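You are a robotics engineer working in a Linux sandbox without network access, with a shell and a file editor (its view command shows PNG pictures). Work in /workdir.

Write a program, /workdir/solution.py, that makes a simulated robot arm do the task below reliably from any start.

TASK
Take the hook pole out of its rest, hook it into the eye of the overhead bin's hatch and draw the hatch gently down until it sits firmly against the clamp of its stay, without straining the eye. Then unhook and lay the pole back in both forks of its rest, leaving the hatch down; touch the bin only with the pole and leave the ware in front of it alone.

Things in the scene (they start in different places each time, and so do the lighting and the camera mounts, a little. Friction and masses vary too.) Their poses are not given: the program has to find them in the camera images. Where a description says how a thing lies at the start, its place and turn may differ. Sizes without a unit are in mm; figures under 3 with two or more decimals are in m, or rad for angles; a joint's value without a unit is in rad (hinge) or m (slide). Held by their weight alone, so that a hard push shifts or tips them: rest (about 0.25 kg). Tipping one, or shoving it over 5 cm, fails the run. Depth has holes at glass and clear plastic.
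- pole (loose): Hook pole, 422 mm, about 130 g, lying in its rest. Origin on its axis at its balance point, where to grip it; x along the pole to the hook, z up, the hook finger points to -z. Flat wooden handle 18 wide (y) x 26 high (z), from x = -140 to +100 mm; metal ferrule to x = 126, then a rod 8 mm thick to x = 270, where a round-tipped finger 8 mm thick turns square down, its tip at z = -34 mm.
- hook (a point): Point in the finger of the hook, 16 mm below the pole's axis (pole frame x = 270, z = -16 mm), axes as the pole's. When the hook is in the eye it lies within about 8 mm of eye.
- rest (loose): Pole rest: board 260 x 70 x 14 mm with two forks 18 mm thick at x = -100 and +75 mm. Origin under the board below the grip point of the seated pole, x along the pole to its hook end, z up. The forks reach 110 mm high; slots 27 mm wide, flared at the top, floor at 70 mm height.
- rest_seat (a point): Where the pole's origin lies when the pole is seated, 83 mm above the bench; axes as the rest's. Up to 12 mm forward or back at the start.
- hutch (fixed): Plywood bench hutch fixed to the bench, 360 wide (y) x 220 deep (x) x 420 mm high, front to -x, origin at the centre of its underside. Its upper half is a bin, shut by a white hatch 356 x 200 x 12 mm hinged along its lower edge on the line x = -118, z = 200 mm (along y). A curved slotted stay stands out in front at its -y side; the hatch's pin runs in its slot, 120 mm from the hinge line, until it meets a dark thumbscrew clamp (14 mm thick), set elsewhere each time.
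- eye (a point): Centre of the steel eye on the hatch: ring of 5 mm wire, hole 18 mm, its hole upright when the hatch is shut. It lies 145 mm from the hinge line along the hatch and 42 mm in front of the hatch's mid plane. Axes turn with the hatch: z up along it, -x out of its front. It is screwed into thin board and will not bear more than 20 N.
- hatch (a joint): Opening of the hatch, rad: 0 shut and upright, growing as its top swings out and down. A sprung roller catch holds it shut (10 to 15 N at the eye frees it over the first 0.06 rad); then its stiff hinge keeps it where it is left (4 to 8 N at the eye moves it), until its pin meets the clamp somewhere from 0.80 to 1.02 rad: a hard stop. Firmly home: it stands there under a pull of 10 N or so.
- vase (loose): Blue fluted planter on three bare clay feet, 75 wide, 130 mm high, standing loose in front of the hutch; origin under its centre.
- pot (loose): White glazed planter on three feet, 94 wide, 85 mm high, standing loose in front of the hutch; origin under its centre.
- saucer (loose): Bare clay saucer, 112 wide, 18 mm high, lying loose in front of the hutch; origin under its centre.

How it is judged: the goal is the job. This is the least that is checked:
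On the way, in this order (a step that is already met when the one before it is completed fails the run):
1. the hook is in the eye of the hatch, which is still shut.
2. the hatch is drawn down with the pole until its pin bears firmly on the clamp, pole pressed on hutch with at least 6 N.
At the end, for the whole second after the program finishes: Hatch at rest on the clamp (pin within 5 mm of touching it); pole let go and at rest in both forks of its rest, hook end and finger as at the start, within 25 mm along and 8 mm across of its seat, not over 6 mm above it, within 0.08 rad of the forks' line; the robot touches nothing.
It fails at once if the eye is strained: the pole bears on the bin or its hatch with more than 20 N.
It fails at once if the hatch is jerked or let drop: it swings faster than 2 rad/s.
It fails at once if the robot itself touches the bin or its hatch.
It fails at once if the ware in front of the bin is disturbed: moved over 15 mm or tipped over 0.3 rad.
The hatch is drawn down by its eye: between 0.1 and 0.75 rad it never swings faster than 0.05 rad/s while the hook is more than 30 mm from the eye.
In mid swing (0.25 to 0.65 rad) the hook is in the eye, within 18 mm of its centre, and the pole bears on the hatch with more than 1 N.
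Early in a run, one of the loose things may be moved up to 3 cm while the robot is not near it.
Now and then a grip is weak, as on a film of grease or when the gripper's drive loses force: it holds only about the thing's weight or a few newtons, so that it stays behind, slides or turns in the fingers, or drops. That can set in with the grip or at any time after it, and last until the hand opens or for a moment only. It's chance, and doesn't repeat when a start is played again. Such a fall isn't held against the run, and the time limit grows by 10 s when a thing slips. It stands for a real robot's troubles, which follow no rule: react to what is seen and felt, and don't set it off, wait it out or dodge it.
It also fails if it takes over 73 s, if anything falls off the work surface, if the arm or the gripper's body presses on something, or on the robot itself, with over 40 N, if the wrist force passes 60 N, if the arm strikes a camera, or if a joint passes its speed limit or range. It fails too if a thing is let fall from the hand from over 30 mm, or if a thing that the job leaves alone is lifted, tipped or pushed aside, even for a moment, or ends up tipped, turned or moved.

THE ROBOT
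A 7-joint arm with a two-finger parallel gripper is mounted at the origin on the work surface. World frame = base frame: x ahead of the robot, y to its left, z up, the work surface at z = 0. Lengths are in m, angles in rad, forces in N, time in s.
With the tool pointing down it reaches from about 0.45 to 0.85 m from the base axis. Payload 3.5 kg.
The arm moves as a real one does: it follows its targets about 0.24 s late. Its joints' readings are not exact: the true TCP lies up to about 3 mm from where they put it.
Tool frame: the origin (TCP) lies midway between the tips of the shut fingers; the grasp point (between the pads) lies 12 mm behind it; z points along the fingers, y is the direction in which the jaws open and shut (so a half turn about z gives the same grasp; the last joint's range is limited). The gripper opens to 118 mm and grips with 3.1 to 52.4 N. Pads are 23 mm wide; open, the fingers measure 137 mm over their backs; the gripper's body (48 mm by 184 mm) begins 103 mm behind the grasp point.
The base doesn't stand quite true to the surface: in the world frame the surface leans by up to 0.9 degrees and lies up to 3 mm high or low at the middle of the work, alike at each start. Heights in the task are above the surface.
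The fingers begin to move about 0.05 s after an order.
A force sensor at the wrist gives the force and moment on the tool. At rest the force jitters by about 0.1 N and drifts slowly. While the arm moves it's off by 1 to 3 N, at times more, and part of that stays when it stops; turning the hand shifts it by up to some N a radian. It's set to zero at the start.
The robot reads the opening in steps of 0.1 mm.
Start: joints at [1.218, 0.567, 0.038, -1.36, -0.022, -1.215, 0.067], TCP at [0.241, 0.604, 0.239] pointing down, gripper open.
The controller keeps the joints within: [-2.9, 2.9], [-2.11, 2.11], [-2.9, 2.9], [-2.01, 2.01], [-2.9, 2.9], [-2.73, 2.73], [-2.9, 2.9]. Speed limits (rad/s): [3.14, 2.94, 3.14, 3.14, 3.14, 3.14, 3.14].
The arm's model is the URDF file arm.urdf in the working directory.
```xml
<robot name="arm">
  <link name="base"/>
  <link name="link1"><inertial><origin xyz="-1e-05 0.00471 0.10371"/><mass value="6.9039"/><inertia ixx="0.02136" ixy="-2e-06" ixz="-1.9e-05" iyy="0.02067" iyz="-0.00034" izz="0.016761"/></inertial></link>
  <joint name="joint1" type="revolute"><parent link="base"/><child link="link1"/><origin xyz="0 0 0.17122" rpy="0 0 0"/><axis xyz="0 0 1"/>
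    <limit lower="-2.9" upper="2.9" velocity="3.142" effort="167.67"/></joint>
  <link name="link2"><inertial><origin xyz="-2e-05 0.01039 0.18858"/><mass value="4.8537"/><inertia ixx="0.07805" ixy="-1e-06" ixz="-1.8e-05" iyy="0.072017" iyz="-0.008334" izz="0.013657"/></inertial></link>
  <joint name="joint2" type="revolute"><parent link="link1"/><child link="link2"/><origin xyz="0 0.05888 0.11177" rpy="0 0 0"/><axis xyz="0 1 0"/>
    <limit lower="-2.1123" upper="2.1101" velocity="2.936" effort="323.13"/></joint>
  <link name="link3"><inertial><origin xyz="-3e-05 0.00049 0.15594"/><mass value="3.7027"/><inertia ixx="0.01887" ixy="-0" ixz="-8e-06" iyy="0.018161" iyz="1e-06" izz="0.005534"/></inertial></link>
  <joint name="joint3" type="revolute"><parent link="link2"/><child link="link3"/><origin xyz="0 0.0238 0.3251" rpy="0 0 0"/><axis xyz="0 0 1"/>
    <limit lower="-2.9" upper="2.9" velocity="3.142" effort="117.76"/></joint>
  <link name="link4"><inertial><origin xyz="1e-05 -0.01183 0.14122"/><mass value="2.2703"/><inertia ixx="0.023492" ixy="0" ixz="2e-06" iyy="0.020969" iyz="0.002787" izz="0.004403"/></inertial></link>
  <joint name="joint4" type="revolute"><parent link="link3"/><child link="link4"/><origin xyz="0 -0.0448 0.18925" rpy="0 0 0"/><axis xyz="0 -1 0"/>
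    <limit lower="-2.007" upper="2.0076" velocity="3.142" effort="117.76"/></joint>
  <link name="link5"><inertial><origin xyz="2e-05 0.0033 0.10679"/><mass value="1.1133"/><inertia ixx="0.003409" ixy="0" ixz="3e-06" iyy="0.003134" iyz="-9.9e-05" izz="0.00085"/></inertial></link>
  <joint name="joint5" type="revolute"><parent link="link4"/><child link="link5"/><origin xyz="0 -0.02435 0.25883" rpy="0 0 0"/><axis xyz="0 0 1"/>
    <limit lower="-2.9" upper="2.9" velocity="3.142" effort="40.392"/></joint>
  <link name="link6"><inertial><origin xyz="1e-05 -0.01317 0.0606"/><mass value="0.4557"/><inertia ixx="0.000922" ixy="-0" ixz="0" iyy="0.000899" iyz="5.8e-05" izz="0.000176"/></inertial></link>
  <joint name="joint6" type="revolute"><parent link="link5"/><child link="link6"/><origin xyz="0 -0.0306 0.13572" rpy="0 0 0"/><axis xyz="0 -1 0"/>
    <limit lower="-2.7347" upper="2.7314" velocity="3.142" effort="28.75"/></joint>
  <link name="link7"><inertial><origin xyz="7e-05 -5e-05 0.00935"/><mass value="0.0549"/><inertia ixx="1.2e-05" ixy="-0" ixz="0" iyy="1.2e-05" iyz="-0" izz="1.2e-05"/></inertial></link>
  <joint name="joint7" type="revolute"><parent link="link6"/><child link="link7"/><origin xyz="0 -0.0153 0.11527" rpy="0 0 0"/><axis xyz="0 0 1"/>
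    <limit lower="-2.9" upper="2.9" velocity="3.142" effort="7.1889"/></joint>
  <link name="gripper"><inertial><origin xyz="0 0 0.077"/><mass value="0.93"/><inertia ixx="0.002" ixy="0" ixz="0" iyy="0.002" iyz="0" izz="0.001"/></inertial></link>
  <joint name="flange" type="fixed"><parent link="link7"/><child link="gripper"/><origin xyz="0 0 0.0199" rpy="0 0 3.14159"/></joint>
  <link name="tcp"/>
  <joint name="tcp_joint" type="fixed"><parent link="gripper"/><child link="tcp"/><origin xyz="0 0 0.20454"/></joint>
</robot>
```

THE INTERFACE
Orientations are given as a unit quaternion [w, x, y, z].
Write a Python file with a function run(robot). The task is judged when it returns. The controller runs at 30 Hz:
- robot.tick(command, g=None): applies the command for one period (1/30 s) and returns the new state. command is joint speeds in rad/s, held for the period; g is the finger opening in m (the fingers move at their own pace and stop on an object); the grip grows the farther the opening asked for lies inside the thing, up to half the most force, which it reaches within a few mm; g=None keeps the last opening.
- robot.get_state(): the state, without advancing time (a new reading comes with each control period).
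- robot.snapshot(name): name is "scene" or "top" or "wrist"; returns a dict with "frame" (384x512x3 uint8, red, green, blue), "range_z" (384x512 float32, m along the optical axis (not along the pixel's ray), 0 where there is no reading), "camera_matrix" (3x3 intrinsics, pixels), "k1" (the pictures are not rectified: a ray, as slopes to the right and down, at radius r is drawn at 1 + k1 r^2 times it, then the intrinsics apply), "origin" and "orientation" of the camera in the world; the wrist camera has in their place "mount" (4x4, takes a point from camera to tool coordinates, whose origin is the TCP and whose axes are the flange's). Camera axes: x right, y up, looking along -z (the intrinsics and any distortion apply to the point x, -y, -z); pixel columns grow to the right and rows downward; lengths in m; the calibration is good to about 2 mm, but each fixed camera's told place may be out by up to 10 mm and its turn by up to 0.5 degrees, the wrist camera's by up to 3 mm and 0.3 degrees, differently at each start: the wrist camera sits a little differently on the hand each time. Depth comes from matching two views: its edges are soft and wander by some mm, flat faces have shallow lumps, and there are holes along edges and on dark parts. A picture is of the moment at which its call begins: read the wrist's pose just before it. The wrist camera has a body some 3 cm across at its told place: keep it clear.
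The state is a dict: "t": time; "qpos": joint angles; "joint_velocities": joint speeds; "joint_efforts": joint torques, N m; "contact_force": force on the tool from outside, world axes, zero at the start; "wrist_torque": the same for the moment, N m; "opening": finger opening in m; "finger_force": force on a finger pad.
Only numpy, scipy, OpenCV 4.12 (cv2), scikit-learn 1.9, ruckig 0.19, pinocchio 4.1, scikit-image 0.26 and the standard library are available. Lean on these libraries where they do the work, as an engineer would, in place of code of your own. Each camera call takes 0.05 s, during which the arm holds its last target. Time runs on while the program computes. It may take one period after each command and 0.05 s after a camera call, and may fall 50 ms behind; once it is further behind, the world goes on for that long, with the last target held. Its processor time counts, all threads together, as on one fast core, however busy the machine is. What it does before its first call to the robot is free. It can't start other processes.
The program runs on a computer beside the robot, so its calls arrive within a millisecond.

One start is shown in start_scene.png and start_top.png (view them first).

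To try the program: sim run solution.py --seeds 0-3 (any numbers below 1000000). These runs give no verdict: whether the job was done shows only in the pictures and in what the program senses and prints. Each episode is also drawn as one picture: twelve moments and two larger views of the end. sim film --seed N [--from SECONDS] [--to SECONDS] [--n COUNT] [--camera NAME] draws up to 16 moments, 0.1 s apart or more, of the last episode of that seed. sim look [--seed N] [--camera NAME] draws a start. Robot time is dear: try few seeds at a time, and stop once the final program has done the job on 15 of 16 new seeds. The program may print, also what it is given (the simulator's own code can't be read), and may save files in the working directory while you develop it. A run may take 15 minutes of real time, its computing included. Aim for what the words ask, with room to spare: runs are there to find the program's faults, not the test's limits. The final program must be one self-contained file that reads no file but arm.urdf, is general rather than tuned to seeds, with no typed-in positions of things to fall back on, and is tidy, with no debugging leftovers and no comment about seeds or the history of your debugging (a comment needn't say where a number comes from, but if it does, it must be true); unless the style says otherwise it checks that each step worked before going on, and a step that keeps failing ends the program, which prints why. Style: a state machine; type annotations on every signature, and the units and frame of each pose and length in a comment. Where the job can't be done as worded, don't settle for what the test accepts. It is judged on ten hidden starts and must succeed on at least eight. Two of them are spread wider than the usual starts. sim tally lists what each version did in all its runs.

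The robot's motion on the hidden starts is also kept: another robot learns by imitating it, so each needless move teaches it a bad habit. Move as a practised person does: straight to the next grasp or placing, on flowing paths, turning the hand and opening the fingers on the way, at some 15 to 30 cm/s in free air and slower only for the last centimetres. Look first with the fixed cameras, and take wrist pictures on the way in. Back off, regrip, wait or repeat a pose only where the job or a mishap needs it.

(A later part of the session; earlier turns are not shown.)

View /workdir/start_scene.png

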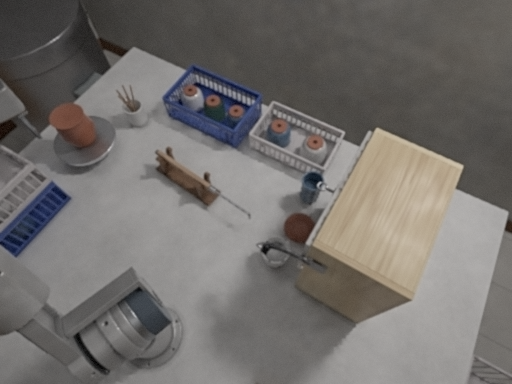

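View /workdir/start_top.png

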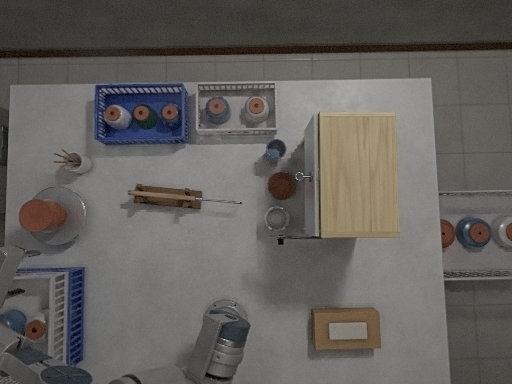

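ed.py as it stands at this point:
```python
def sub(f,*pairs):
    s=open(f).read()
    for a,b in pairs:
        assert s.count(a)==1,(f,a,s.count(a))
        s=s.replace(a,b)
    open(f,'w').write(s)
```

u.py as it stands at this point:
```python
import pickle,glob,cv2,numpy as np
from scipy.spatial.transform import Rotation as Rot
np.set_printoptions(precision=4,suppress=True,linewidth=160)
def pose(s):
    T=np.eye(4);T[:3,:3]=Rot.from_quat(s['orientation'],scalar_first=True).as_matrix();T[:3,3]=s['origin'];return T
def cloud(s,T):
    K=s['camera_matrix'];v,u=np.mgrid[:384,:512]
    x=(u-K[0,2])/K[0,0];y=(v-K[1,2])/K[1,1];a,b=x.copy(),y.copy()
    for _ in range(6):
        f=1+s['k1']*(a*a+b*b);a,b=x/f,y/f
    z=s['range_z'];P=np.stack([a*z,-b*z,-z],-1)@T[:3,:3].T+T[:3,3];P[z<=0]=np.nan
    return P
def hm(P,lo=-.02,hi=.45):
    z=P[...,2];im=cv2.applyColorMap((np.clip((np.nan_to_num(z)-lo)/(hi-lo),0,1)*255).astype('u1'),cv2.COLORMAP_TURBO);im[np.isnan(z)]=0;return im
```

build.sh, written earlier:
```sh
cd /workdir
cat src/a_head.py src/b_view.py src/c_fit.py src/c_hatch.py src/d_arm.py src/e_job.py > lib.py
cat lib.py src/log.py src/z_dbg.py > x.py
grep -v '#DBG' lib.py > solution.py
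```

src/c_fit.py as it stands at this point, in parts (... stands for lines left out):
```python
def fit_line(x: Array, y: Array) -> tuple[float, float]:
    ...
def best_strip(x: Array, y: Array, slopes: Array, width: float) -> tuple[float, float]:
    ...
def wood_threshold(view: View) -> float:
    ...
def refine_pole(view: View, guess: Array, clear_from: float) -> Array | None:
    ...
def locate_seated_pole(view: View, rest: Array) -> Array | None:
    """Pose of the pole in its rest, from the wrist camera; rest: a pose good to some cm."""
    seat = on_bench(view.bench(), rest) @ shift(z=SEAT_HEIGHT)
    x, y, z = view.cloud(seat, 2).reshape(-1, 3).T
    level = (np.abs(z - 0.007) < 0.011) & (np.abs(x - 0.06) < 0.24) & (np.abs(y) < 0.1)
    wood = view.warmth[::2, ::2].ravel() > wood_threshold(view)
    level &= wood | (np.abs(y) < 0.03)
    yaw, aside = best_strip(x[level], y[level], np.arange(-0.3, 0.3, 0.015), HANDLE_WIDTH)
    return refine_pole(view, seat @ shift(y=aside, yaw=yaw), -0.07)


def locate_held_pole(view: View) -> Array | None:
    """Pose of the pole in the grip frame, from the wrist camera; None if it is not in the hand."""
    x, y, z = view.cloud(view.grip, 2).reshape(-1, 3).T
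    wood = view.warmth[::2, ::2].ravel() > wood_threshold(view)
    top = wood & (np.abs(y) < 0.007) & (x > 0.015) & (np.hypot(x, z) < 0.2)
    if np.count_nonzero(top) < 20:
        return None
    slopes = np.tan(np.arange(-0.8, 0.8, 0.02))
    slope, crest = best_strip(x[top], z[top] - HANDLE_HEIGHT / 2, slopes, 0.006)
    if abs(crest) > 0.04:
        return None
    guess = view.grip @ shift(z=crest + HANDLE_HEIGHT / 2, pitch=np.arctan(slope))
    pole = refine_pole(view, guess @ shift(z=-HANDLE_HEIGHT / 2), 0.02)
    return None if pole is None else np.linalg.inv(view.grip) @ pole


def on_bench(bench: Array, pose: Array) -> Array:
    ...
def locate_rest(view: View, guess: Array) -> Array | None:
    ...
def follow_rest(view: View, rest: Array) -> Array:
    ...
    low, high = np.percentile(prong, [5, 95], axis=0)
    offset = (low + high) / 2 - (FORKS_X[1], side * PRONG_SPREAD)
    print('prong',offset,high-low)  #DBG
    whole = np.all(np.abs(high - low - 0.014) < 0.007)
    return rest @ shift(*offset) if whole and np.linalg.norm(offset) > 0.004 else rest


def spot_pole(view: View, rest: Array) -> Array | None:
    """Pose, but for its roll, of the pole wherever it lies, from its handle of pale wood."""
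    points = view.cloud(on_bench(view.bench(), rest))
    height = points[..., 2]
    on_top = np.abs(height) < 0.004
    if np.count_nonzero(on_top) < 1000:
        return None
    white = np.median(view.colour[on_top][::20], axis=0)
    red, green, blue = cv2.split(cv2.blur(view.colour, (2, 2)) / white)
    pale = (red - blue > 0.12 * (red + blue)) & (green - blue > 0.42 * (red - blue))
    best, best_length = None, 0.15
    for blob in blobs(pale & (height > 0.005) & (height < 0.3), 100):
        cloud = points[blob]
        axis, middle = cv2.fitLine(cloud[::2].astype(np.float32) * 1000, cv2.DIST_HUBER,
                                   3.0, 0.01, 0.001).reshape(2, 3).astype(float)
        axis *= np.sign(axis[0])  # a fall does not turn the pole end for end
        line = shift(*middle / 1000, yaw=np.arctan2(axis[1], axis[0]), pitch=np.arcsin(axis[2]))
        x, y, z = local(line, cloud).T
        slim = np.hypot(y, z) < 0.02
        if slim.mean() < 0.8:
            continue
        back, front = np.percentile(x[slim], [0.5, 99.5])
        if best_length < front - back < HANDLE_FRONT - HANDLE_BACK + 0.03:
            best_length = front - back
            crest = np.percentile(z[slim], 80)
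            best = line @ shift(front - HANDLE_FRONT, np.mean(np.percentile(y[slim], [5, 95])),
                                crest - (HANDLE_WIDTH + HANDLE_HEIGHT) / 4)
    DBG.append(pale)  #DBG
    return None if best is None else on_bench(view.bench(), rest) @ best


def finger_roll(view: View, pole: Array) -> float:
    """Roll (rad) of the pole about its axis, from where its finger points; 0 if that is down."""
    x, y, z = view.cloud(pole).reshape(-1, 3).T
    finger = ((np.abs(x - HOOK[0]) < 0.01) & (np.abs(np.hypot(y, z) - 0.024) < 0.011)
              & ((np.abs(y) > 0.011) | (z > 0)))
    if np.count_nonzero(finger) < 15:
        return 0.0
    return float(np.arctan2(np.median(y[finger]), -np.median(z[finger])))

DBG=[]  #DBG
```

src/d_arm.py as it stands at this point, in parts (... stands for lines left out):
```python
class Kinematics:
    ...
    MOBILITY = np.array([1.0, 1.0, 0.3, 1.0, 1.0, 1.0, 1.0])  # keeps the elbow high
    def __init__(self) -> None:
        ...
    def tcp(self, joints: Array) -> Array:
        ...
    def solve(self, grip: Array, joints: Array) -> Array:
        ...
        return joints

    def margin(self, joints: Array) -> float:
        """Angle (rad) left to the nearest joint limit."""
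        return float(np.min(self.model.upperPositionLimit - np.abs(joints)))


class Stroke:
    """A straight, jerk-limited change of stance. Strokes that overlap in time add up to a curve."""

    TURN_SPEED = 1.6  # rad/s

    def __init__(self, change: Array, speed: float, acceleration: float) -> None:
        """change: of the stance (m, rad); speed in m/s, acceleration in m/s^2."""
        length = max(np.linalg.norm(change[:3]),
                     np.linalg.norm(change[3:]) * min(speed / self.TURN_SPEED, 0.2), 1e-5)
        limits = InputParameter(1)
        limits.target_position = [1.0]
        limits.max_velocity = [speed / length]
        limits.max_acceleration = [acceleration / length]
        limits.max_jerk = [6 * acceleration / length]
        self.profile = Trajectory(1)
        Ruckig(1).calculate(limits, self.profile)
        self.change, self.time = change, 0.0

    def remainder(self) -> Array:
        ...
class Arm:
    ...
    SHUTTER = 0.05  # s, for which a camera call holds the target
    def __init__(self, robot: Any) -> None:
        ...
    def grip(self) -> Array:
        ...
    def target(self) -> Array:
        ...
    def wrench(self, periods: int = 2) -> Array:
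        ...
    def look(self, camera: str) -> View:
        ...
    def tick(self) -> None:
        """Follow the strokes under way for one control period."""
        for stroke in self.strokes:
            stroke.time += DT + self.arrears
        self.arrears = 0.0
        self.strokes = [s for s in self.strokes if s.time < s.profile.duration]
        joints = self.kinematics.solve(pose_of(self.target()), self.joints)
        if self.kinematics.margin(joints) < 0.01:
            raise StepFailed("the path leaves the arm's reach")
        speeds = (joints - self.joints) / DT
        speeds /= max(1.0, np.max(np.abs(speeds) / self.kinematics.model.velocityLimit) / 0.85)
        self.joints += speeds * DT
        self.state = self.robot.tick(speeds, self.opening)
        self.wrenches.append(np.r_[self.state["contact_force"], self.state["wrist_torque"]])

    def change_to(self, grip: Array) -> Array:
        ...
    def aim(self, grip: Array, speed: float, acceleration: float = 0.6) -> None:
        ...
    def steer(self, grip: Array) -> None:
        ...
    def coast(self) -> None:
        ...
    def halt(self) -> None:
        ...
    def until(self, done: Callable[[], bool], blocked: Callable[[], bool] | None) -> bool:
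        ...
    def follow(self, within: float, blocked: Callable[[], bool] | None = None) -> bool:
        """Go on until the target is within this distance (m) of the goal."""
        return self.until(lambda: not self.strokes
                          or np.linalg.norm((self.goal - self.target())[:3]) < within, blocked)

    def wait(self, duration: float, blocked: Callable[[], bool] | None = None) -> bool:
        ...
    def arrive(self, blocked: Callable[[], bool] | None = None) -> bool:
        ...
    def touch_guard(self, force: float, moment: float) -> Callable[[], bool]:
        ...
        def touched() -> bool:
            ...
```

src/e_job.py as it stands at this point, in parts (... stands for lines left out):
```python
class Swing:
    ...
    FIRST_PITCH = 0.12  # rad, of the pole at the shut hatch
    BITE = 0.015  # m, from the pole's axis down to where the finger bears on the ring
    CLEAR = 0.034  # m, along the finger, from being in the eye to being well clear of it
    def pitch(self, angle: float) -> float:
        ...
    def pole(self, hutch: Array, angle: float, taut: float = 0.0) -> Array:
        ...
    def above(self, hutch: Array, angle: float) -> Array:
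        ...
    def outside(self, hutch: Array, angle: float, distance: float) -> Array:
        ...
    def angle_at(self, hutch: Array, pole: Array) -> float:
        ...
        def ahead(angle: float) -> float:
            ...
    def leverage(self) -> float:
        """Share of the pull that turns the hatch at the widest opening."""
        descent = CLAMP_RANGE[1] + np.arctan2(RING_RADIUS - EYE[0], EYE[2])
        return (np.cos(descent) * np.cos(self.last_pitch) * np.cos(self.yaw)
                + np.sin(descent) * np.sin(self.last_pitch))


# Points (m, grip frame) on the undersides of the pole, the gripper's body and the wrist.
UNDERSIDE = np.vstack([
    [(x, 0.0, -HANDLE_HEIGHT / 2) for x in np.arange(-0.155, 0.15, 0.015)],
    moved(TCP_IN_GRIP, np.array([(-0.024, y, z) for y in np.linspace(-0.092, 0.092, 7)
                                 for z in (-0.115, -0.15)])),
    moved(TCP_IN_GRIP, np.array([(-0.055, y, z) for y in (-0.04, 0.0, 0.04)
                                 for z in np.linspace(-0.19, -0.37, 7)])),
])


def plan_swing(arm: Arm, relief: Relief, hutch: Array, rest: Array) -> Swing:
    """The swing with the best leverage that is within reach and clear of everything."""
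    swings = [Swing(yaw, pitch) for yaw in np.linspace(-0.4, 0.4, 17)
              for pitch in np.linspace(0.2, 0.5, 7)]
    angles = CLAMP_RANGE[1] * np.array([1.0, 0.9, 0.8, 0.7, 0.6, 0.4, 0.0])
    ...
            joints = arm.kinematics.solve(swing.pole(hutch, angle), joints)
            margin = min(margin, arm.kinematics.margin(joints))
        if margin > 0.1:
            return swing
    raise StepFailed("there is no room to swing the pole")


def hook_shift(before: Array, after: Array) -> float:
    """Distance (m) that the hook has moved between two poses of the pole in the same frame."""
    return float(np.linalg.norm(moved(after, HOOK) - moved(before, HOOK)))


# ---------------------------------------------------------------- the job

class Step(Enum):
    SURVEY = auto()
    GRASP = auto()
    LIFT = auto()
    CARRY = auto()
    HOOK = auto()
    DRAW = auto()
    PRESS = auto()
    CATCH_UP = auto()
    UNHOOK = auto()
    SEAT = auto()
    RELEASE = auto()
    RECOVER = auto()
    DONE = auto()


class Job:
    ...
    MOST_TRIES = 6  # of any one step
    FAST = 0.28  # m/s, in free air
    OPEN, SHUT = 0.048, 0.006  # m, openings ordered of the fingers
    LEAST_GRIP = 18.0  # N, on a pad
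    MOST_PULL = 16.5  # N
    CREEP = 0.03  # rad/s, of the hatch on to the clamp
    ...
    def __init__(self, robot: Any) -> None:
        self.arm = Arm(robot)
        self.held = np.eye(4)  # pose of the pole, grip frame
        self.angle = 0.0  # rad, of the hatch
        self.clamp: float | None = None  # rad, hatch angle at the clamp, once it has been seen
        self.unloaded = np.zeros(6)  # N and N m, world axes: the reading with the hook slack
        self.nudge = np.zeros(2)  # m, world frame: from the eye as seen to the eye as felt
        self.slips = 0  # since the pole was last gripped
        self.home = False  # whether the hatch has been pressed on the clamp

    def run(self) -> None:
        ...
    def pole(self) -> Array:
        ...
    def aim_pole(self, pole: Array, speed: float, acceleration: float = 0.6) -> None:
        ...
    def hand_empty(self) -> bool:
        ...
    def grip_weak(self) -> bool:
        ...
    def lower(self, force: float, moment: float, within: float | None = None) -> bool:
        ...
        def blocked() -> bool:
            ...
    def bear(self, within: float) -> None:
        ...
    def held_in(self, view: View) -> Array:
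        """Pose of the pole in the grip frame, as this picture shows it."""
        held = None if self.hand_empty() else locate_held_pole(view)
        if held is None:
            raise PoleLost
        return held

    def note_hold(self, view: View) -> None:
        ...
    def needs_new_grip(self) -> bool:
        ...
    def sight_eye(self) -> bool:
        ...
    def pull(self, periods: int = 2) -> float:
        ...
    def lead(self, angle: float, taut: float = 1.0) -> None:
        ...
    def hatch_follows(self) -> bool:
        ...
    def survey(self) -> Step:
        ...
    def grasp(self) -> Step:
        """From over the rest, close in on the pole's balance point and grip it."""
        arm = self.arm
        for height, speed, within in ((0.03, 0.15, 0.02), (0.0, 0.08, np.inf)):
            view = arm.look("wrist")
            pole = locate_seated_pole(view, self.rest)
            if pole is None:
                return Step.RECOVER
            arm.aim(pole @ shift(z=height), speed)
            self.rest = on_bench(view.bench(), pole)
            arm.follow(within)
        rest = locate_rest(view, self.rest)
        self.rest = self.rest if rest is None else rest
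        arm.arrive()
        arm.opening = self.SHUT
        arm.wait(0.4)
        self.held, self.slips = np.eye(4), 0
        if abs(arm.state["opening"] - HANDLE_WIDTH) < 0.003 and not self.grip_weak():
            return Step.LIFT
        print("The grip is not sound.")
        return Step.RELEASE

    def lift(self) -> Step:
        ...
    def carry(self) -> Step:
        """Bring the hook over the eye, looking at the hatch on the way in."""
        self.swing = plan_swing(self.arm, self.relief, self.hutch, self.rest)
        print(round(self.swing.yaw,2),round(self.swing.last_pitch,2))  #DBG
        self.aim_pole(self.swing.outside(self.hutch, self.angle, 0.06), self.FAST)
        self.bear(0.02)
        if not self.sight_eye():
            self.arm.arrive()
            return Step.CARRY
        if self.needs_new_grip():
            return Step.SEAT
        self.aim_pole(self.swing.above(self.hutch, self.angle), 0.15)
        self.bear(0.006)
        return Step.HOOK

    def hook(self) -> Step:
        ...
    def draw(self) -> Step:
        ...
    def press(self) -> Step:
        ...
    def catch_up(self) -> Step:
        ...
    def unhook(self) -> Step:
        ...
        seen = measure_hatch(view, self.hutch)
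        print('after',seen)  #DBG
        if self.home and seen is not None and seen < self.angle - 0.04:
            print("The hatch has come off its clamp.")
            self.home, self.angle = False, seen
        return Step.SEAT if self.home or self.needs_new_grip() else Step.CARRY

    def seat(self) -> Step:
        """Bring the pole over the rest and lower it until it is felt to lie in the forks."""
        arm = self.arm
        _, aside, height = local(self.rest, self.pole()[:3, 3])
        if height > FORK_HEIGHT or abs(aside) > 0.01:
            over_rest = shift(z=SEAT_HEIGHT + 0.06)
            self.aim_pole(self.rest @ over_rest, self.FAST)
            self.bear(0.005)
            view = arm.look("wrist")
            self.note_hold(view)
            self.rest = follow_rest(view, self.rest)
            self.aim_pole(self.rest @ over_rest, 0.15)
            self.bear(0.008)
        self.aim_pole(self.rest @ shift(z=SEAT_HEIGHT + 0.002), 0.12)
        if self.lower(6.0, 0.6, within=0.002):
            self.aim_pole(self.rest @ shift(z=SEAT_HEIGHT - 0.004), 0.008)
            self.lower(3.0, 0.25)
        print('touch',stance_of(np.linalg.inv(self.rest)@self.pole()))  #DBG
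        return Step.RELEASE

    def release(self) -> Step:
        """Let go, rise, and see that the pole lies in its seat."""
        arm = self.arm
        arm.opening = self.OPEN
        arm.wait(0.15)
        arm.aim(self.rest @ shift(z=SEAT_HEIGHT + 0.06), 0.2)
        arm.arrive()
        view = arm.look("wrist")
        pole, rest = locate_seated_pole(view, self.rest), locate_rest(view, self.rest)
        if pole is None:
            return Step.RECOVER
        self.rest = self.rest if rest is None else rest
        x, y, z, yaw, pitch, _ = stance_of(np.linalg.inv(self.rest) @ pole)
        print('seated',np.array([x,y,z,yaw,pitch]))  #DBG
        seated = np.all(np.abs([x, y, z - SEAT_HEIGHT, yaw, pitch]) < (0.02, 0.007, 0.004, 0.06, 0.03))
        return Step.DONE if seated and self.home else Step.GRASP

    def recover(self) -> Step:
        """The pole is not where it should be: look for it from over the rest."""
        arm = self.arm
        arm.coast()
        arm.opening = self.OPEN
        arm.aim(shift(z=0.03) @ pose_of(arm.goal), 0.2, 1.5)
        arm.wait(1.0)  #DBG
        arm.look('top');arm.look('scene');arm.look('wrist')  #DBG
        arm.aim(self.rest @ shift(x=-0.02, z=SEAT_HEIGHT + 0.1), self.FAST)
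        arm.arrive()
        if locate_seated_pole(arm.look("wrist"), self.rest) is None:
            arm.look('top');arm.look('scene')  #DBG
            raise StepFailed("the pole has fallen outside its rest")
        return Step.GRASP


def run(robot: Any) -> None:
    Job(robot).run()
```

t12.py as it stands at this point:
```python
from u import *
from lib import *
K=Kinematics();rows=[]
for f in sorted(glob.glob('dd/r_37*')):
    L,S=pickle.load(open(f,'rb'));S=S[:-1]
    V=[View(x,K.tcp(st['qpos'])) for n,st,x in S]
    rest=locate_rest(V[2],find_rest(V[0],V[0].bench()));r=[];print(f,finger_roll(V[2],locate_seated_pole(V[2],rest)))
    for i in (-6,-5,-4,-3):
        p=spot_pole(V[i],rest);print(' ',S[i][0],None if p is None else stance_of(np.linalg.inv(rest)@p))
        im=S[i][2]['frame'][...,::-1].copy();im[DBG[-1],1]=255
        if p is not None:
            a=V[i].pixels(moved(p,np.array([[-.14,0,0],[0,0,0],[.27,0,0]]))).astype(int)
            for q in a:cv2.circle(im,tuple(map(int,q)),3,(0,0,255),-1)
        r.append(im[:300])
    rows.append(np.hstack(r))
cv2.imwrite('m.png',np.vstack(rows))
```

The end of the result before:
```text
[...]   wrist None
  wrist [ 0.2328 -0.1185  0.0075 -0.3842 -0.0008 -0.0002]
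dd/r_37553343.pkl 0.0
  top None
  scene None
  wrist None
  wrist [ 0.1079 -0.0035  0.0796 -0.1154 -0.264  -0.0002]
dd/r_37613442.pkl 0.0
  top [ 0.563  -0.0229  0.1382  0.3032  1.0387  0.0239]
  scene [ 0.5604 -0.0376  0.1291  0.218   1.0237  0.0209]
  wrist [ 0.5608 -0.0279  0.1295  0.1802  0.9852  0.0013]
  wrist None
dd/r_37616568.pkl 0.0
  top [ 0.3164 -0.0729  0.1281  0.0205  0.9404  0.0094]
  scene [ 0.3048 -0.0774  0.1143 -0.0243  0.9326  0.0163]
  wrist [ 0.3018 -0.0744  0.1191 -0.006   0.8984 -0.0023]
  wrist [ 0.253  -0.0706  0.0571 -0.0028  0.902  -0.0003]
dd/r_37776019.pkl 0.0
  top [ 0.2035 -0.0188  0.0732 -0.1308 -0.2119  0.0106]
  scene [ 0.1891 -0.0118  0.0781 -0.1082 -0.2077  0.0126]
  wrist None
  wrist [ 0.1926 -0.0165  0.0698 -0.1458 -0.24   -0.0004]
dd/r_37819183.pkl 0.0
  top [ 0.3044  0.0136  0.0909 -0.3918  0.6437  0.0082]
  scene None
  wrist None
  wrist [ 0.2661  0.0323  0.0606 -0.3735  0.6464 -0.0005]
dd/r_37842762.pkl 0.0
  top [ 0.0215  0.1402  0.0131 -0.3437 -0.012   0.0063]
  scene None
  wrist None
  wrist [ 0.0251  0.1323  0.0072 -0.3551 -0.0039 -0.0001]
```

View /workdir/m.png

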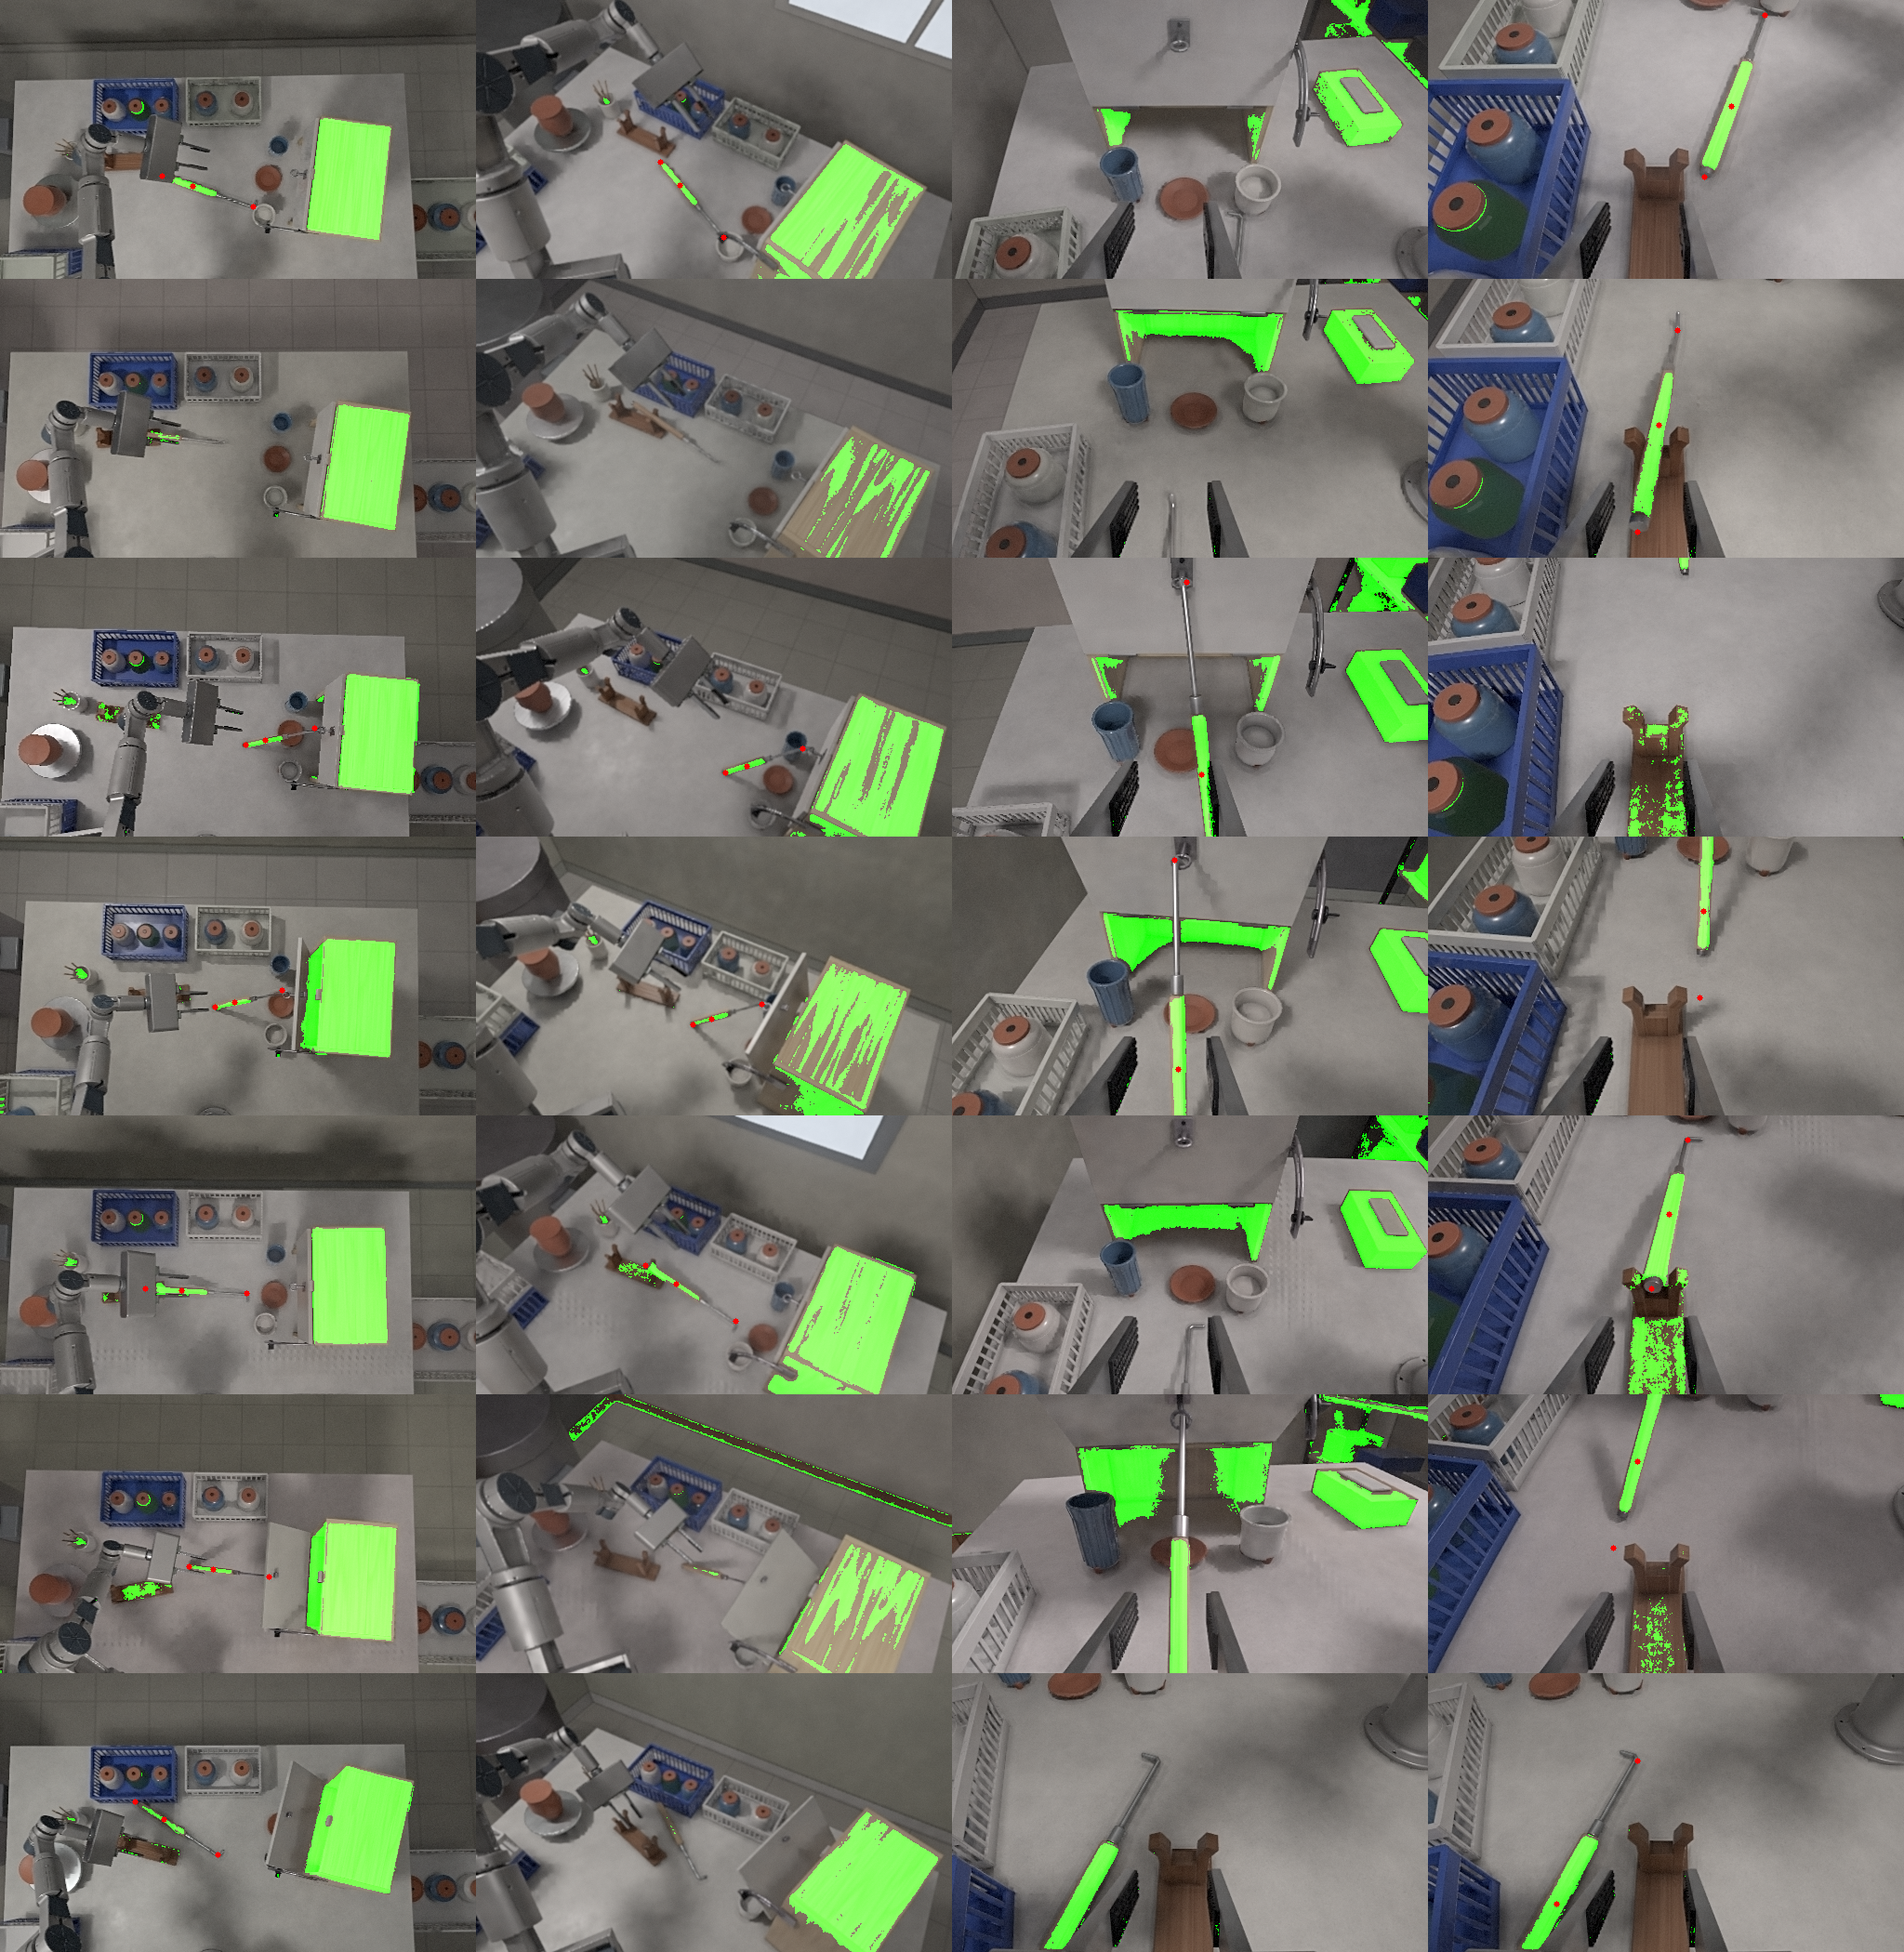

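```bash
cd /workdir; python3 - <<'E'
from ed import sub
s=open('src/c_fit.py').read()
i=s.index('def spot_pole');j=s.index('def finger_roll')
s=s[:i]+'''def spot_pole(view: View, rest: Array, hutch: Array) -> Array | None:
    """Pose, but for its roll, of a fallen pole: the slimmest stretch of wood before the hutch."""
    frame = on_bench(view.bench(), rest)
    points = view.cloud(frame)[view.warmth > wood_threshold(view)]
    x, y, z = points.T
    of_fork = np.min(np.abs(x[:, None] - FORKS_X), axis=1) < FORK_THICKNESS / 2 + 0.012
    of_board = (np.abs(x) < BOARD_LENGTH / 2 + 0.03) & (z < BOARD_HEIGHT + 0.008)
    of_rest = (np.abs(y) < BOARD_WIDTH / 2 + 0.015) & (of_board | of_fork)
    before_hutch = local(np.linalg.inv(frame) @ hutch, points)[:, 0] < HINGE[0] - 0.02
    points = points[before_hutch & ~of_rest & (z > 0.005) & (z < 0.3) & (x > -0.2) & (np.abs(y) < 0.35)]
    voxels = np.unique(np.round(points / 0.006), axis=0) * 0.006
    if len(voxels) < 40:
        return None

    def line_through(start: Array, end: Array) -> Array:
        """Pose, in frame, midway between two points (m); a fall does not turn a pole end for end."""
        dx, dy, dz = (end - start) * np.copysign(1, end[0] - start[0])
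        return shift(*(start + end) / 2, yaw=np.arctan2(dy, dx), pitch=np.arctan2(dz, np.hypot(dx, dy)))

    def slimness(line: Array) -> int:
        """Number of voxels on a line (a pose in frame), less those that lie close beside it."""
        along, *across = local(line, voxels).T
        away = np.hypot(*across)[np.abs(along) < 0.16]
        return np.count_nonzero(away < 0.014) - 2 * np.count_nonzero(np.abs(away - 0.034) < 0.01)

    pairs = np.random.default_rng(0).choice(voxels, (1500, 2))
    pairs = pairs[np.abs(np.linalg.norm(pairs[:, 0] - pairs[:, 1], axis=1) - 0.15) < 0.07][:200]
    if len(pairs) == 0:
        return None
    line = max((line_through(*pair) for pair in pairs), key=slimness)
    for _ in range(3):
        x, y, z = local(line, points).T
        handle = (np.hypot(y, z) < 0.018) & (np.abs(x) < 0.19)
        if np.count_nonzero(handle) < 60:
            return None
        (yaw, aside), (pitch, above) = (np.polyfit(x[handle], v[handle], 1) for v in (y, z))
        line = line @ shift(0, aside, above, yaw, pitch)
    x, y, z = local(line, points[handle]).T
    back, front = np.percentile(x, [0.3, 99.7])
    if front - back < 0.15 or slimness(line) < 40:
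        return None
    axis = shift(front - HANDLE_FRONT, np.mean(np.percentile(y, [5, 95])),
                 np.percentile(z, 80) - (HANDLE_WIDTH + HANDLE_HEIGHT) / 4)
    return pose_of(stance_of(frame @ line @ axis) * (1, 1, 1, 1, 1, 0))


'''+s[j:].replace("DBG=[]  #DBG\n","")
open('src/c_fit.py','w').write(s)
sub('src/c_fit.py',('''    return refine_pole(view, seat @ shift(y=aside, yaw=yaw), -0.07)
''','''    pole = refine_pole(view, seat @ shift(y=aside, yaw=yaw), -0.07)
    if pole is None:
        return None
    x, _, z, _, pitch, _ = np.abs(stance_of(np.linalg.inv(seat) @ pole))
    return pole if x < 0.07 and z < 0.015 and pitch < 0.08 else None
'''),
('''    x, y, z = view.cloud(view.grip, 2).reshape(-1, 3).T
''','''    x, y, z = view.cloud(view.grip, 2).reshape(-1, 3).T
'''),
("from the wrist camera; None if it is not in the hand.","from the wrist camera; None if it is not made out."))
sub('src/d_arm.py',('''        return self.until(lambda: not self.strokes
                          or np.linalg.norm((self.goal - self.target())[:3]) < within, blocked)''',
'''        return self.until(lambda: not self.strokes or extent(self.goal - self.target()) < within,
                          blocked)'''),
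('''class Stroke:''','''def extent(change: Array) -> float:
    """Size (m) of a change of stance, a turn counting as the way of a point on the pole."""
    return max(np.linalg.norm(change[:3]), 0.17 * np.linalg.norm(change[3:]))


class Stroke:'''),
('''    TURN_SPEED = 1.6  # rad/s

''',''),
('''        length = max(np.linalg.norm(change[:3]),
                     np.linalg.norm(change[3:]) * min(speed / self.TURN_SPEED, 0.2), 1e-5)''','''        length = max(extent(change), 1e-5)'''),
('''        self.wrenches.append(''','''        self.pad_forces.append(self.state["finger_force"])
        self.wrenches.append('''),
('''world axes

    def grip''','''world axes
        self.pad_forces: deque[float] = deque([0.0], maxlen=8)  # N, of the last periods

    def grip'''))

s=open('src/e_job.py').read()
i=s.index('    def seat(self)');j=s.index('def run(robot')
s=s[:i]+'''    def seat(self) -> Step:
        """Bring the pole over the rest and lower it until it is felt to lie in the forks."""
        arm = self.arm
        over_rest = shift(z=SEAT_HEIGHT + 0.06)
        self.aim_pole(self.rest @ over_rest, self.FAST)
        self.bear(0.005)
        view = arm.look("wrist")
        if not self.makeshift:
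            self.note_hold(view)
        self.rest = follow_rest(view, self.rest)
        self.aim_pole(self.rest @ over_rest, 0.15)
        self.bear(0.008)
        doubt, speed = (0.02, 0.015) if self.makeshift else (0.002, 0.01)  # m, m/s
        self.aim_pole(self.rest @ shift(z=SEAT_HEIGHT + doubt), 0.12)
        if self.lower(6.0, 0.6, within=0.002):
            self.aim_pole(self.rest @ shift(z=SEAT_HEIGHT - 0.008), speed)
            self.lower(3.0, 0.25)
        print('touch',stance_of(np.linalg.inv(self.rest)@self.pole()))  #DBG
        return Step.RELEASE

    def release(self) -> Step:
        """Let go, rise, and see that the pole lies in its seat."""
        arm = self.arm
        arm.opening = self.OPEN
        arm.wait(0.15)
        _, aside, up = -local(self.rest, moved(arm.grip() @ TCP_IN_GRIP, np.eye(3)[2]))
        if self.makeshift:
            arm.aim(pose_of(arm.goal) @ TCP_IN_GRIP @ shift(z=-0.04) @ GRIP_IN_TCP, 0.15)
            arm.follow(0.015)
        arm.aim(self.rest @ shift(z=SEAT_HEIGHT + 0.06), 0.2)
        arm.arrive()
        view = arm.look("wrist")
        pole, rest = locate_seated_pole(view, self.rest), locate_rest(view, self.rest)
        self.rest = self.rest if rest is None else rest
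        if pole is None:
            return Step.RECOVER
        x, y, z, yaw, pitch, _ = stance_of(np.linalg.inv(self.rest) @ pole)
        print('seated',np.array([x,y,z,yaw,pitch,finger_roll(view, pole)]))  #DBG
        errors = np.abs([x, y, z - SEAT_HEIGHT, yaw, pitch, finger_roll(view, pole)])
        seated = np.all(errors < (0.02, 0.007, 0.004, 0.06, 0.03, UPRIGHT))
        return Step.DONE if seated and self.home else Step.GRASP

    def recover(self) -> Step:
        """The pole is neither in the hand nor seen in its rest: find it and go over it."""
        arm = self.arm
        arm.coast()
        arm.opening = self.OPEN
        arm.aim(shift(z=0.04) @ pose_of(arm.goal), 0.2, 1.0)
        arm.arrive()
        if extent(stance_of(np.linalg.inv(self.rest) @ arm.grip()) * (1, 1, 0, 0, 0, 0)) < 0.08:
            if locate_seated_pole(arm.look("wrist"), self.rest) is not None:
                return Step.GRASP
        for camera in ("top", "scene", "wrist"):
            pole = spot_pole(arm.look(camera), self.rest, self.hutch)
            if pole is not None:
                print('spot',camera,stance_of(np.linalg.inv(self.rest)@pole))  #DBG
                arm.aim(pole @ shift(z=0.13, pitch=-LEAN), self.FAST)
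                arm.arrive()
                return Step.FETCH
        arm.aim(self.rest @ shift(z=SEAT_HEIGHT + 0.12), self.FAST)
        arm.follow(0.0)
        return Step.RECOVER

    def fetch(self) -> Step:
        """Grip the fallen pole square on, free it from the eye if it hangs there, and level it."""
        arm = self.arm
        view = arm.look("wrist")
        pole = spot_pole(view, self.rest, self.hutch)
        if pole is None:
            return Step.RECOVER
        print('fetch',stance_of(np.linalg.inv(self.rest)@pole))  #DBG
        prongs = moved(self.rest, np.array([(x, side * PRONG_SPREAD, FORK_HEIGHT - 0.01)
                                            for x in FORKS_X for side in (-1, 1)]))
        along = max((0.0, 0.04, -0.04), key=lambda x: min(
            0.045, np.linalg.norm(local(pole, prongs)[:, :2] - (x, 0), axis=1).min()))
        height = local(view.bench(), moved(pole, np.array([along, 0.0, 0.0])))[2]
        grip = pole @ shift(x=along, z=max(0.0, PAD_DEPTH + 0.004 - height), pitch=-LEAN)
        if not self.take(grip, np.linalg.inv(grip) @ pole):
            return Step.RECOVER
        _, _, _, yaw, pitch, _ = stance_of(pole)
        hanging = pitch > 0.35
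        freed = pole @ shift(z=0.042) if hanging else shift(z=0.14 - min(height, 0.07)) @ pole
        self.aim_pole(freed, 0.06 if hanging else 0.2)
        self.bear(0.003)
        if hanging:
            self.aim_pole(shift(*moved(freed, HOOK), yaw=yaw) @ shift(x=-0.06, pitch=0.2)
                          @ shift(*-HOOK), 0.2)
            self.bear(0.04)
        return Step.SEAT

    def turn(self) -> Step:
        """The pole lies rolled over in its rest: grip it from one side, to lay it in from the other."""
        arm = self.arm
        arm.arrive()
        view = arm.look("wrist")
        pole = locate_seated_pole(view, self.rest)
        if pole is None:
            return Step.RECOVER
        roll = finger_roll(view, pole)
        pole = pole @ shift(z=abs(np.sin(roll)) * (HANDLE_HEIGHT - HANDLE_WIDTH) / 2)
        pole = pose_of(stance_of(pole) * (1, 1, 1, 1, 0, 0))
        taken, laid = plan_turn(arm, self.relief, self.rest, pole, roll)
        print('turn',roll,stance_of(taken),stance_of(laid))  #DBG
        arm.aim(pole @ taken @ TCP_IN_GRIP @ shift(z=-0.05) @ GRIP_IN_TCP, 0.2)
        arm.follow(0.005)
        if not self.take(pole @ taken, np.linalg.inv(laid)):
            return Step.RELEASE
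        arm.aim(shift(z=0.06) @ pose_of(arm.goal), 0.15)
        self.bear(0.01)
        return Step.SEAT

    def take(self, grip: Array, held: Array) -> bool:
        """Feel the way in to a makeshift grip and shut the fingers; False if they hold nothing.

        grip: pose of the grip frame; held: pose, in it, of the frame that is to be seated.
        """
        arm = self.arm
        self.held, self.makeshift = held, True
        arm.aim(grip @ TCP_IN_GRIP @ shift(z=-0.035) @ GRIP_IN_TCP, 0.2)
        arm.follow(0.005)
        arm.aim(grip, 0.035)
        if not arm.arrive(arm.touch_guard(5.0, 0.6)):
            arm.halt()
            if extent(arm.change_to(grip)) > 0.008:
                return False
        arm.opening = self.SHUT
        arm.wait(0.45)
        print('take',arm.state['opening'],arm.state['finger_force'],arm.wrench())  #DBG
        return not self.hand_empty() and not self.grip_weak()


'''+s[j:]
s=s.replace("        _, aside, up = -local(self.rest, moved(arm.grip() @ TCP_IN_GRIP, np.eye(3)[2]))\n","")
s=s.replace("pose_of(arm.goal) @ TCP_IN_GRIP @ shift(z=-0.04) @ GRIP_IN_TCP","backed(pose_of(arm.goal), 0.04)").replace("pole @ taken @ TCP_IN_GRIP @ shift(z=-0.05) @ GRIP_IN_TCP","backed(pole @ taken, 0.05)").replace("grip @ TCP_IN_GRIP @ shift(z=-0.035) @ GRIP_IN_TCP","backed(grip, 0.035)")
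open('src/e_job.py','w').write(s)
sub('src/e_job.py',
("    RECOVER = auto()\n","    RECOVER = auto()\n    FETCH = auto()\n    TURN = auto()\n"),
('''def hook_shift(''','''def plan_turn(arm: Arm, relief: Relief, rest: Array, pole: Array, roll: float) -> tuple[Array, Array]:
    """Poses of the grip frame, in the given pole frame, between which the hand rolls the pole by
    up to a quarter turn against its roll (rad); of those within reach, the pair with most room."""
    sweep = np.clip(roll, -1.35, 1.35)

    def room(pair: tuple[Array, Array]) -> float:
        """Least headroom (m) of the hand at either pose; negative if out of reach."""
        grips = [pole @ grip for grip in pair]
        if any(arm.kinematics.margin(arm.kinematics.solve(g, arm.joints)) < 0.05 for g in grips):
            return -1.0
        return min(relief.headroom(moved(grip, HAND_UNDERSIDE), rest) for grip in grips)

    best = max(((shift(roll=share * sweep) @ shift(pitch=pitch),
                 shift(roll=(share - 1) * sweep) @ shift(pitch=pitch))
                for share in (0.35, 0.5, 0.65) for pitch in (-0.2, -0.45)), key=room)
    print('room',room(best))  #DBG
    if room(best) < 0:
        raise StepFailed("there is no room to roll the pole upright")
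    return best


def backed(grip: Array, distance: float) -> Array:
    """Pose of the grip frame when the hand has drawn back by this much (m) along its fingers."""
    return grip @ TCP_IN_GRIP @ shift(z=-distance) @ GRIP_IN_TCP


def hook_shift('''),
('''# Points (m, grip frame) on the undersides of the pole, the gripper's body and the wrist.
UNDERSIDE = np.vstack([
    [(x, 0.0, -HANDLE_HEIGHT / 2) for x in np.arange(-0.155, 0.15, 0.015)],
    moved(TCP_IN_GRIP, np.array([(-0.024, y, z) for y in np.linspace(-0.092, 0.092, 7)
                                 for z in (-0.115, -0.15)])),
    moved(TCP_IN_GRIP, np.array([(-0.055, y, z) for y in (-0.04, 0.0, 0.04)
                                 for z in np.linspace(-0.19, -0.37, 7)])),
])
''','''# Points (m, grip frame) under the gripper's body and the wrist, and under the pole as well.
HAND_UNDERSIDE = moved(TCP_IN_GRIP, np.array(
    [(-0.024, y, z) for y in np.linspace(-0.092, 0.092, 7) for z in (-0.115, -0.15)]
    + [(-0.055, y, z) for y in (-0.04, 0.0, 0.04) for z in np.linspace(-0.19, -0.37, 7)]))
UNDERSIDE = np.vstack([HAND_UNDERSIDE,
                       [(x, 0.0, -HANDLE_HEIGHT / 2) for x in np.arange(-0.155, 0.15, 0.015)]])
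'''),
("        self.angle = 0.0  # rad, of the hatch\n","        self.makeshift = False  # whether the grip is one that only serves to right a fallen pole\n        self.angle = 0.0  # rad, of the hatch\n"),
("        self.held, self.slips = np.eye(4), 0\n","        self.held, self.makeshift, self.slips = np.eye(4), False, 0\n"),
('''                return Step.RECOVER
            arm.aim(pole @ shift(z=height), speed)
''','''                return Step.RECOVER
            if abs(finger_roll(view, pole)) > UPRIGHT:
                return Step.TURN
            arm.aim(pole @ shift(z=height), speed)
'''),
('''        """Pose of the pole in the grip frame, as this picture shows it."""
        held = None if self.hand_empty() else locate_held_pole(view)
        if held is None:
            raise PoleLost
        return held
''','''        """Pose of the pole in the grip frame, as this picture shows it, or else as last seen."""
        if self.hand_empty():
            raise PoleLost
        held = locate_held_pole(view)
        if held is None: print('HELD NONE')  #DBG
        return self.held if held is None else held
'''),
('''        self.bear(0.02)
        if not self.sight_eye():''','''        if not self.arm.follow(0.02, lambda: max(self.arm.pad_forces) < self.LEAST_GRIP):
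            print("The grip has gone weak.")
            self.arm.coast()
            self.slips += 1
            return Step.SEAT
        if not self.sight_eye():'''),
)
sub('src/a_head.py',("SLIP = ","UPRIGHT = 0.6  # rad, roll of the pole up to which the shutting fingers stand it upright\nSLIP = "))
E
sh build.sh; sed -i 's/spot_pole(V\[i\],rest)/spot_pole(V[i],rest,find_hutch(V[0],V[0].bench()))/; s/;im\[DBG\[-1\],1\]=255//' t12.py; time python3 t12.py
python3 - <<'E'
from u import *
from lib import *
K=Kinematics()
for f in sorted(glob.glob('d/r_3*')):
    L,S=pickle.load(open(f,'rb'));S=S[:-1]
    V=[View(x,K.tcp(st['qpos'])) for n,st,x in (S[0],S[1],S[2],S[-1])]
    r0=find_rest(V[0],V[0].bench());print([finger_roll(v,p) if (p:=locate_seated_pole(v,r0)) is not None else None for v in V[1:]],end=' ')
E
```

```text
dd/r_37550417.pkl 0.0
  top [ 0.2287 -0.1285  0.0062 -0.3721  0.0122  0.0053]
  scene [ 0.2382 -0.1162  0.0053 -0.3876 -0.0018  0.0051]
  wrist None
  wrist [ 0.2397 -0.12    0.0074 -0.3788 -0.003   0.0052]
dd/r_37553343.pkl 0.0
  top [ 0.0641  0.2313  0.0842 -0.017   0.0065  0.0072]
  scene [ 0.1147 -0.0093  0.0908 -0.1157 -0.2881  0.0063]
  wrist None
  wrist [ 0.1143 -0.0031  0.0779 -0.1144 -0.2636  0.0063]
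dd/r_37613442.pkl 0.0
  top [0.0322 0.2467 0.0944 0.1087 0.0067 0.0094]
  scene [ 0.5588 -0.0353  0.1299  0.2223  1.0056  0.0202]
  wrist [ 0.5616 -0.0276  0.1303  0.1838  0.9908  0.019 ]
  wrist [0.0414 0.2292 0.0777 0.2195 0.0054 0.0106]
dd/r_37616568.pkl 0.0
  top [ 0.0066  0.253   0.0859 -0.1321  0.0064  0.0073]
  scene [ 0.3055 -0.0755  0.1185 -0.0198  0.9227  0.0142]
  wrist [ 0.304  -0.0733  0.1218 -0.0093  0.9027  0.014 ]
  wrist [ 0.2533 -0.0704  0.0571 -0.0107  0.9055  0.0141]
dd/r_37776019.pkl 0.0
  top [ 0.2036 -0.0172  0.073  -0.1201 -0.2397  0.0087]
  scene [ 0.1917 -0.0102  0.0761 -0.1202 -0.2489  0.0087]
  wrist None
  wrist [ 0.2008 -0.0168  0.0675 -0.1335 -0.247   0.0086]
dd/r_37819183.pkl 0.0
  top [ 0.306   0.0152  0.0916 -0.4035  0.6463  0.0093]
  scene [ 0.3055  0.0098  0.104  -0.3899  0.6565  0.0096]
  wrist None
  wrist [ 0.2667  0.0327  0.0608 -0.3766  0.6532  0.0098]
dd/r_37842762.pkl 0.0
  top [ 0.0286  0.138   0.0129 -0.3477 -0.0147 -0.0004]
  scene [ 0.0219  0.1351  0.0082 -0.3447  0.003  -0.0003]
  wrist [ 0.0309  0.132   0.0075 -0.3587 -0.0094 -0.0005]
  wrist [ 0.0308  0.1318  0.0072 -0.3571 -0.0087 -0.0005]
[0.0, 0.0, 0.0] [0.0, 0.0, 0.0] [0.0, 0.0, 0.0] [0.0, 0.0, 0.0] [0.0, 0.0, 0.0] [0.0, 0.0, 0.0] [0.0, 0.0, 0.0] [0.0, 0.0, 0.0] [0.0, 0.0, 0.0] [0.0, 0.0, 0.0] [0.0, 0.0, 0.0] [0.0, 0.0, 0.0] [0.0, 0.0, 0.0] [0.0, 0.0, None] [0.0, 0.0, 0.0] 

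real	0m3.453s
user	0m9.798s
sys	0m0.352s
```

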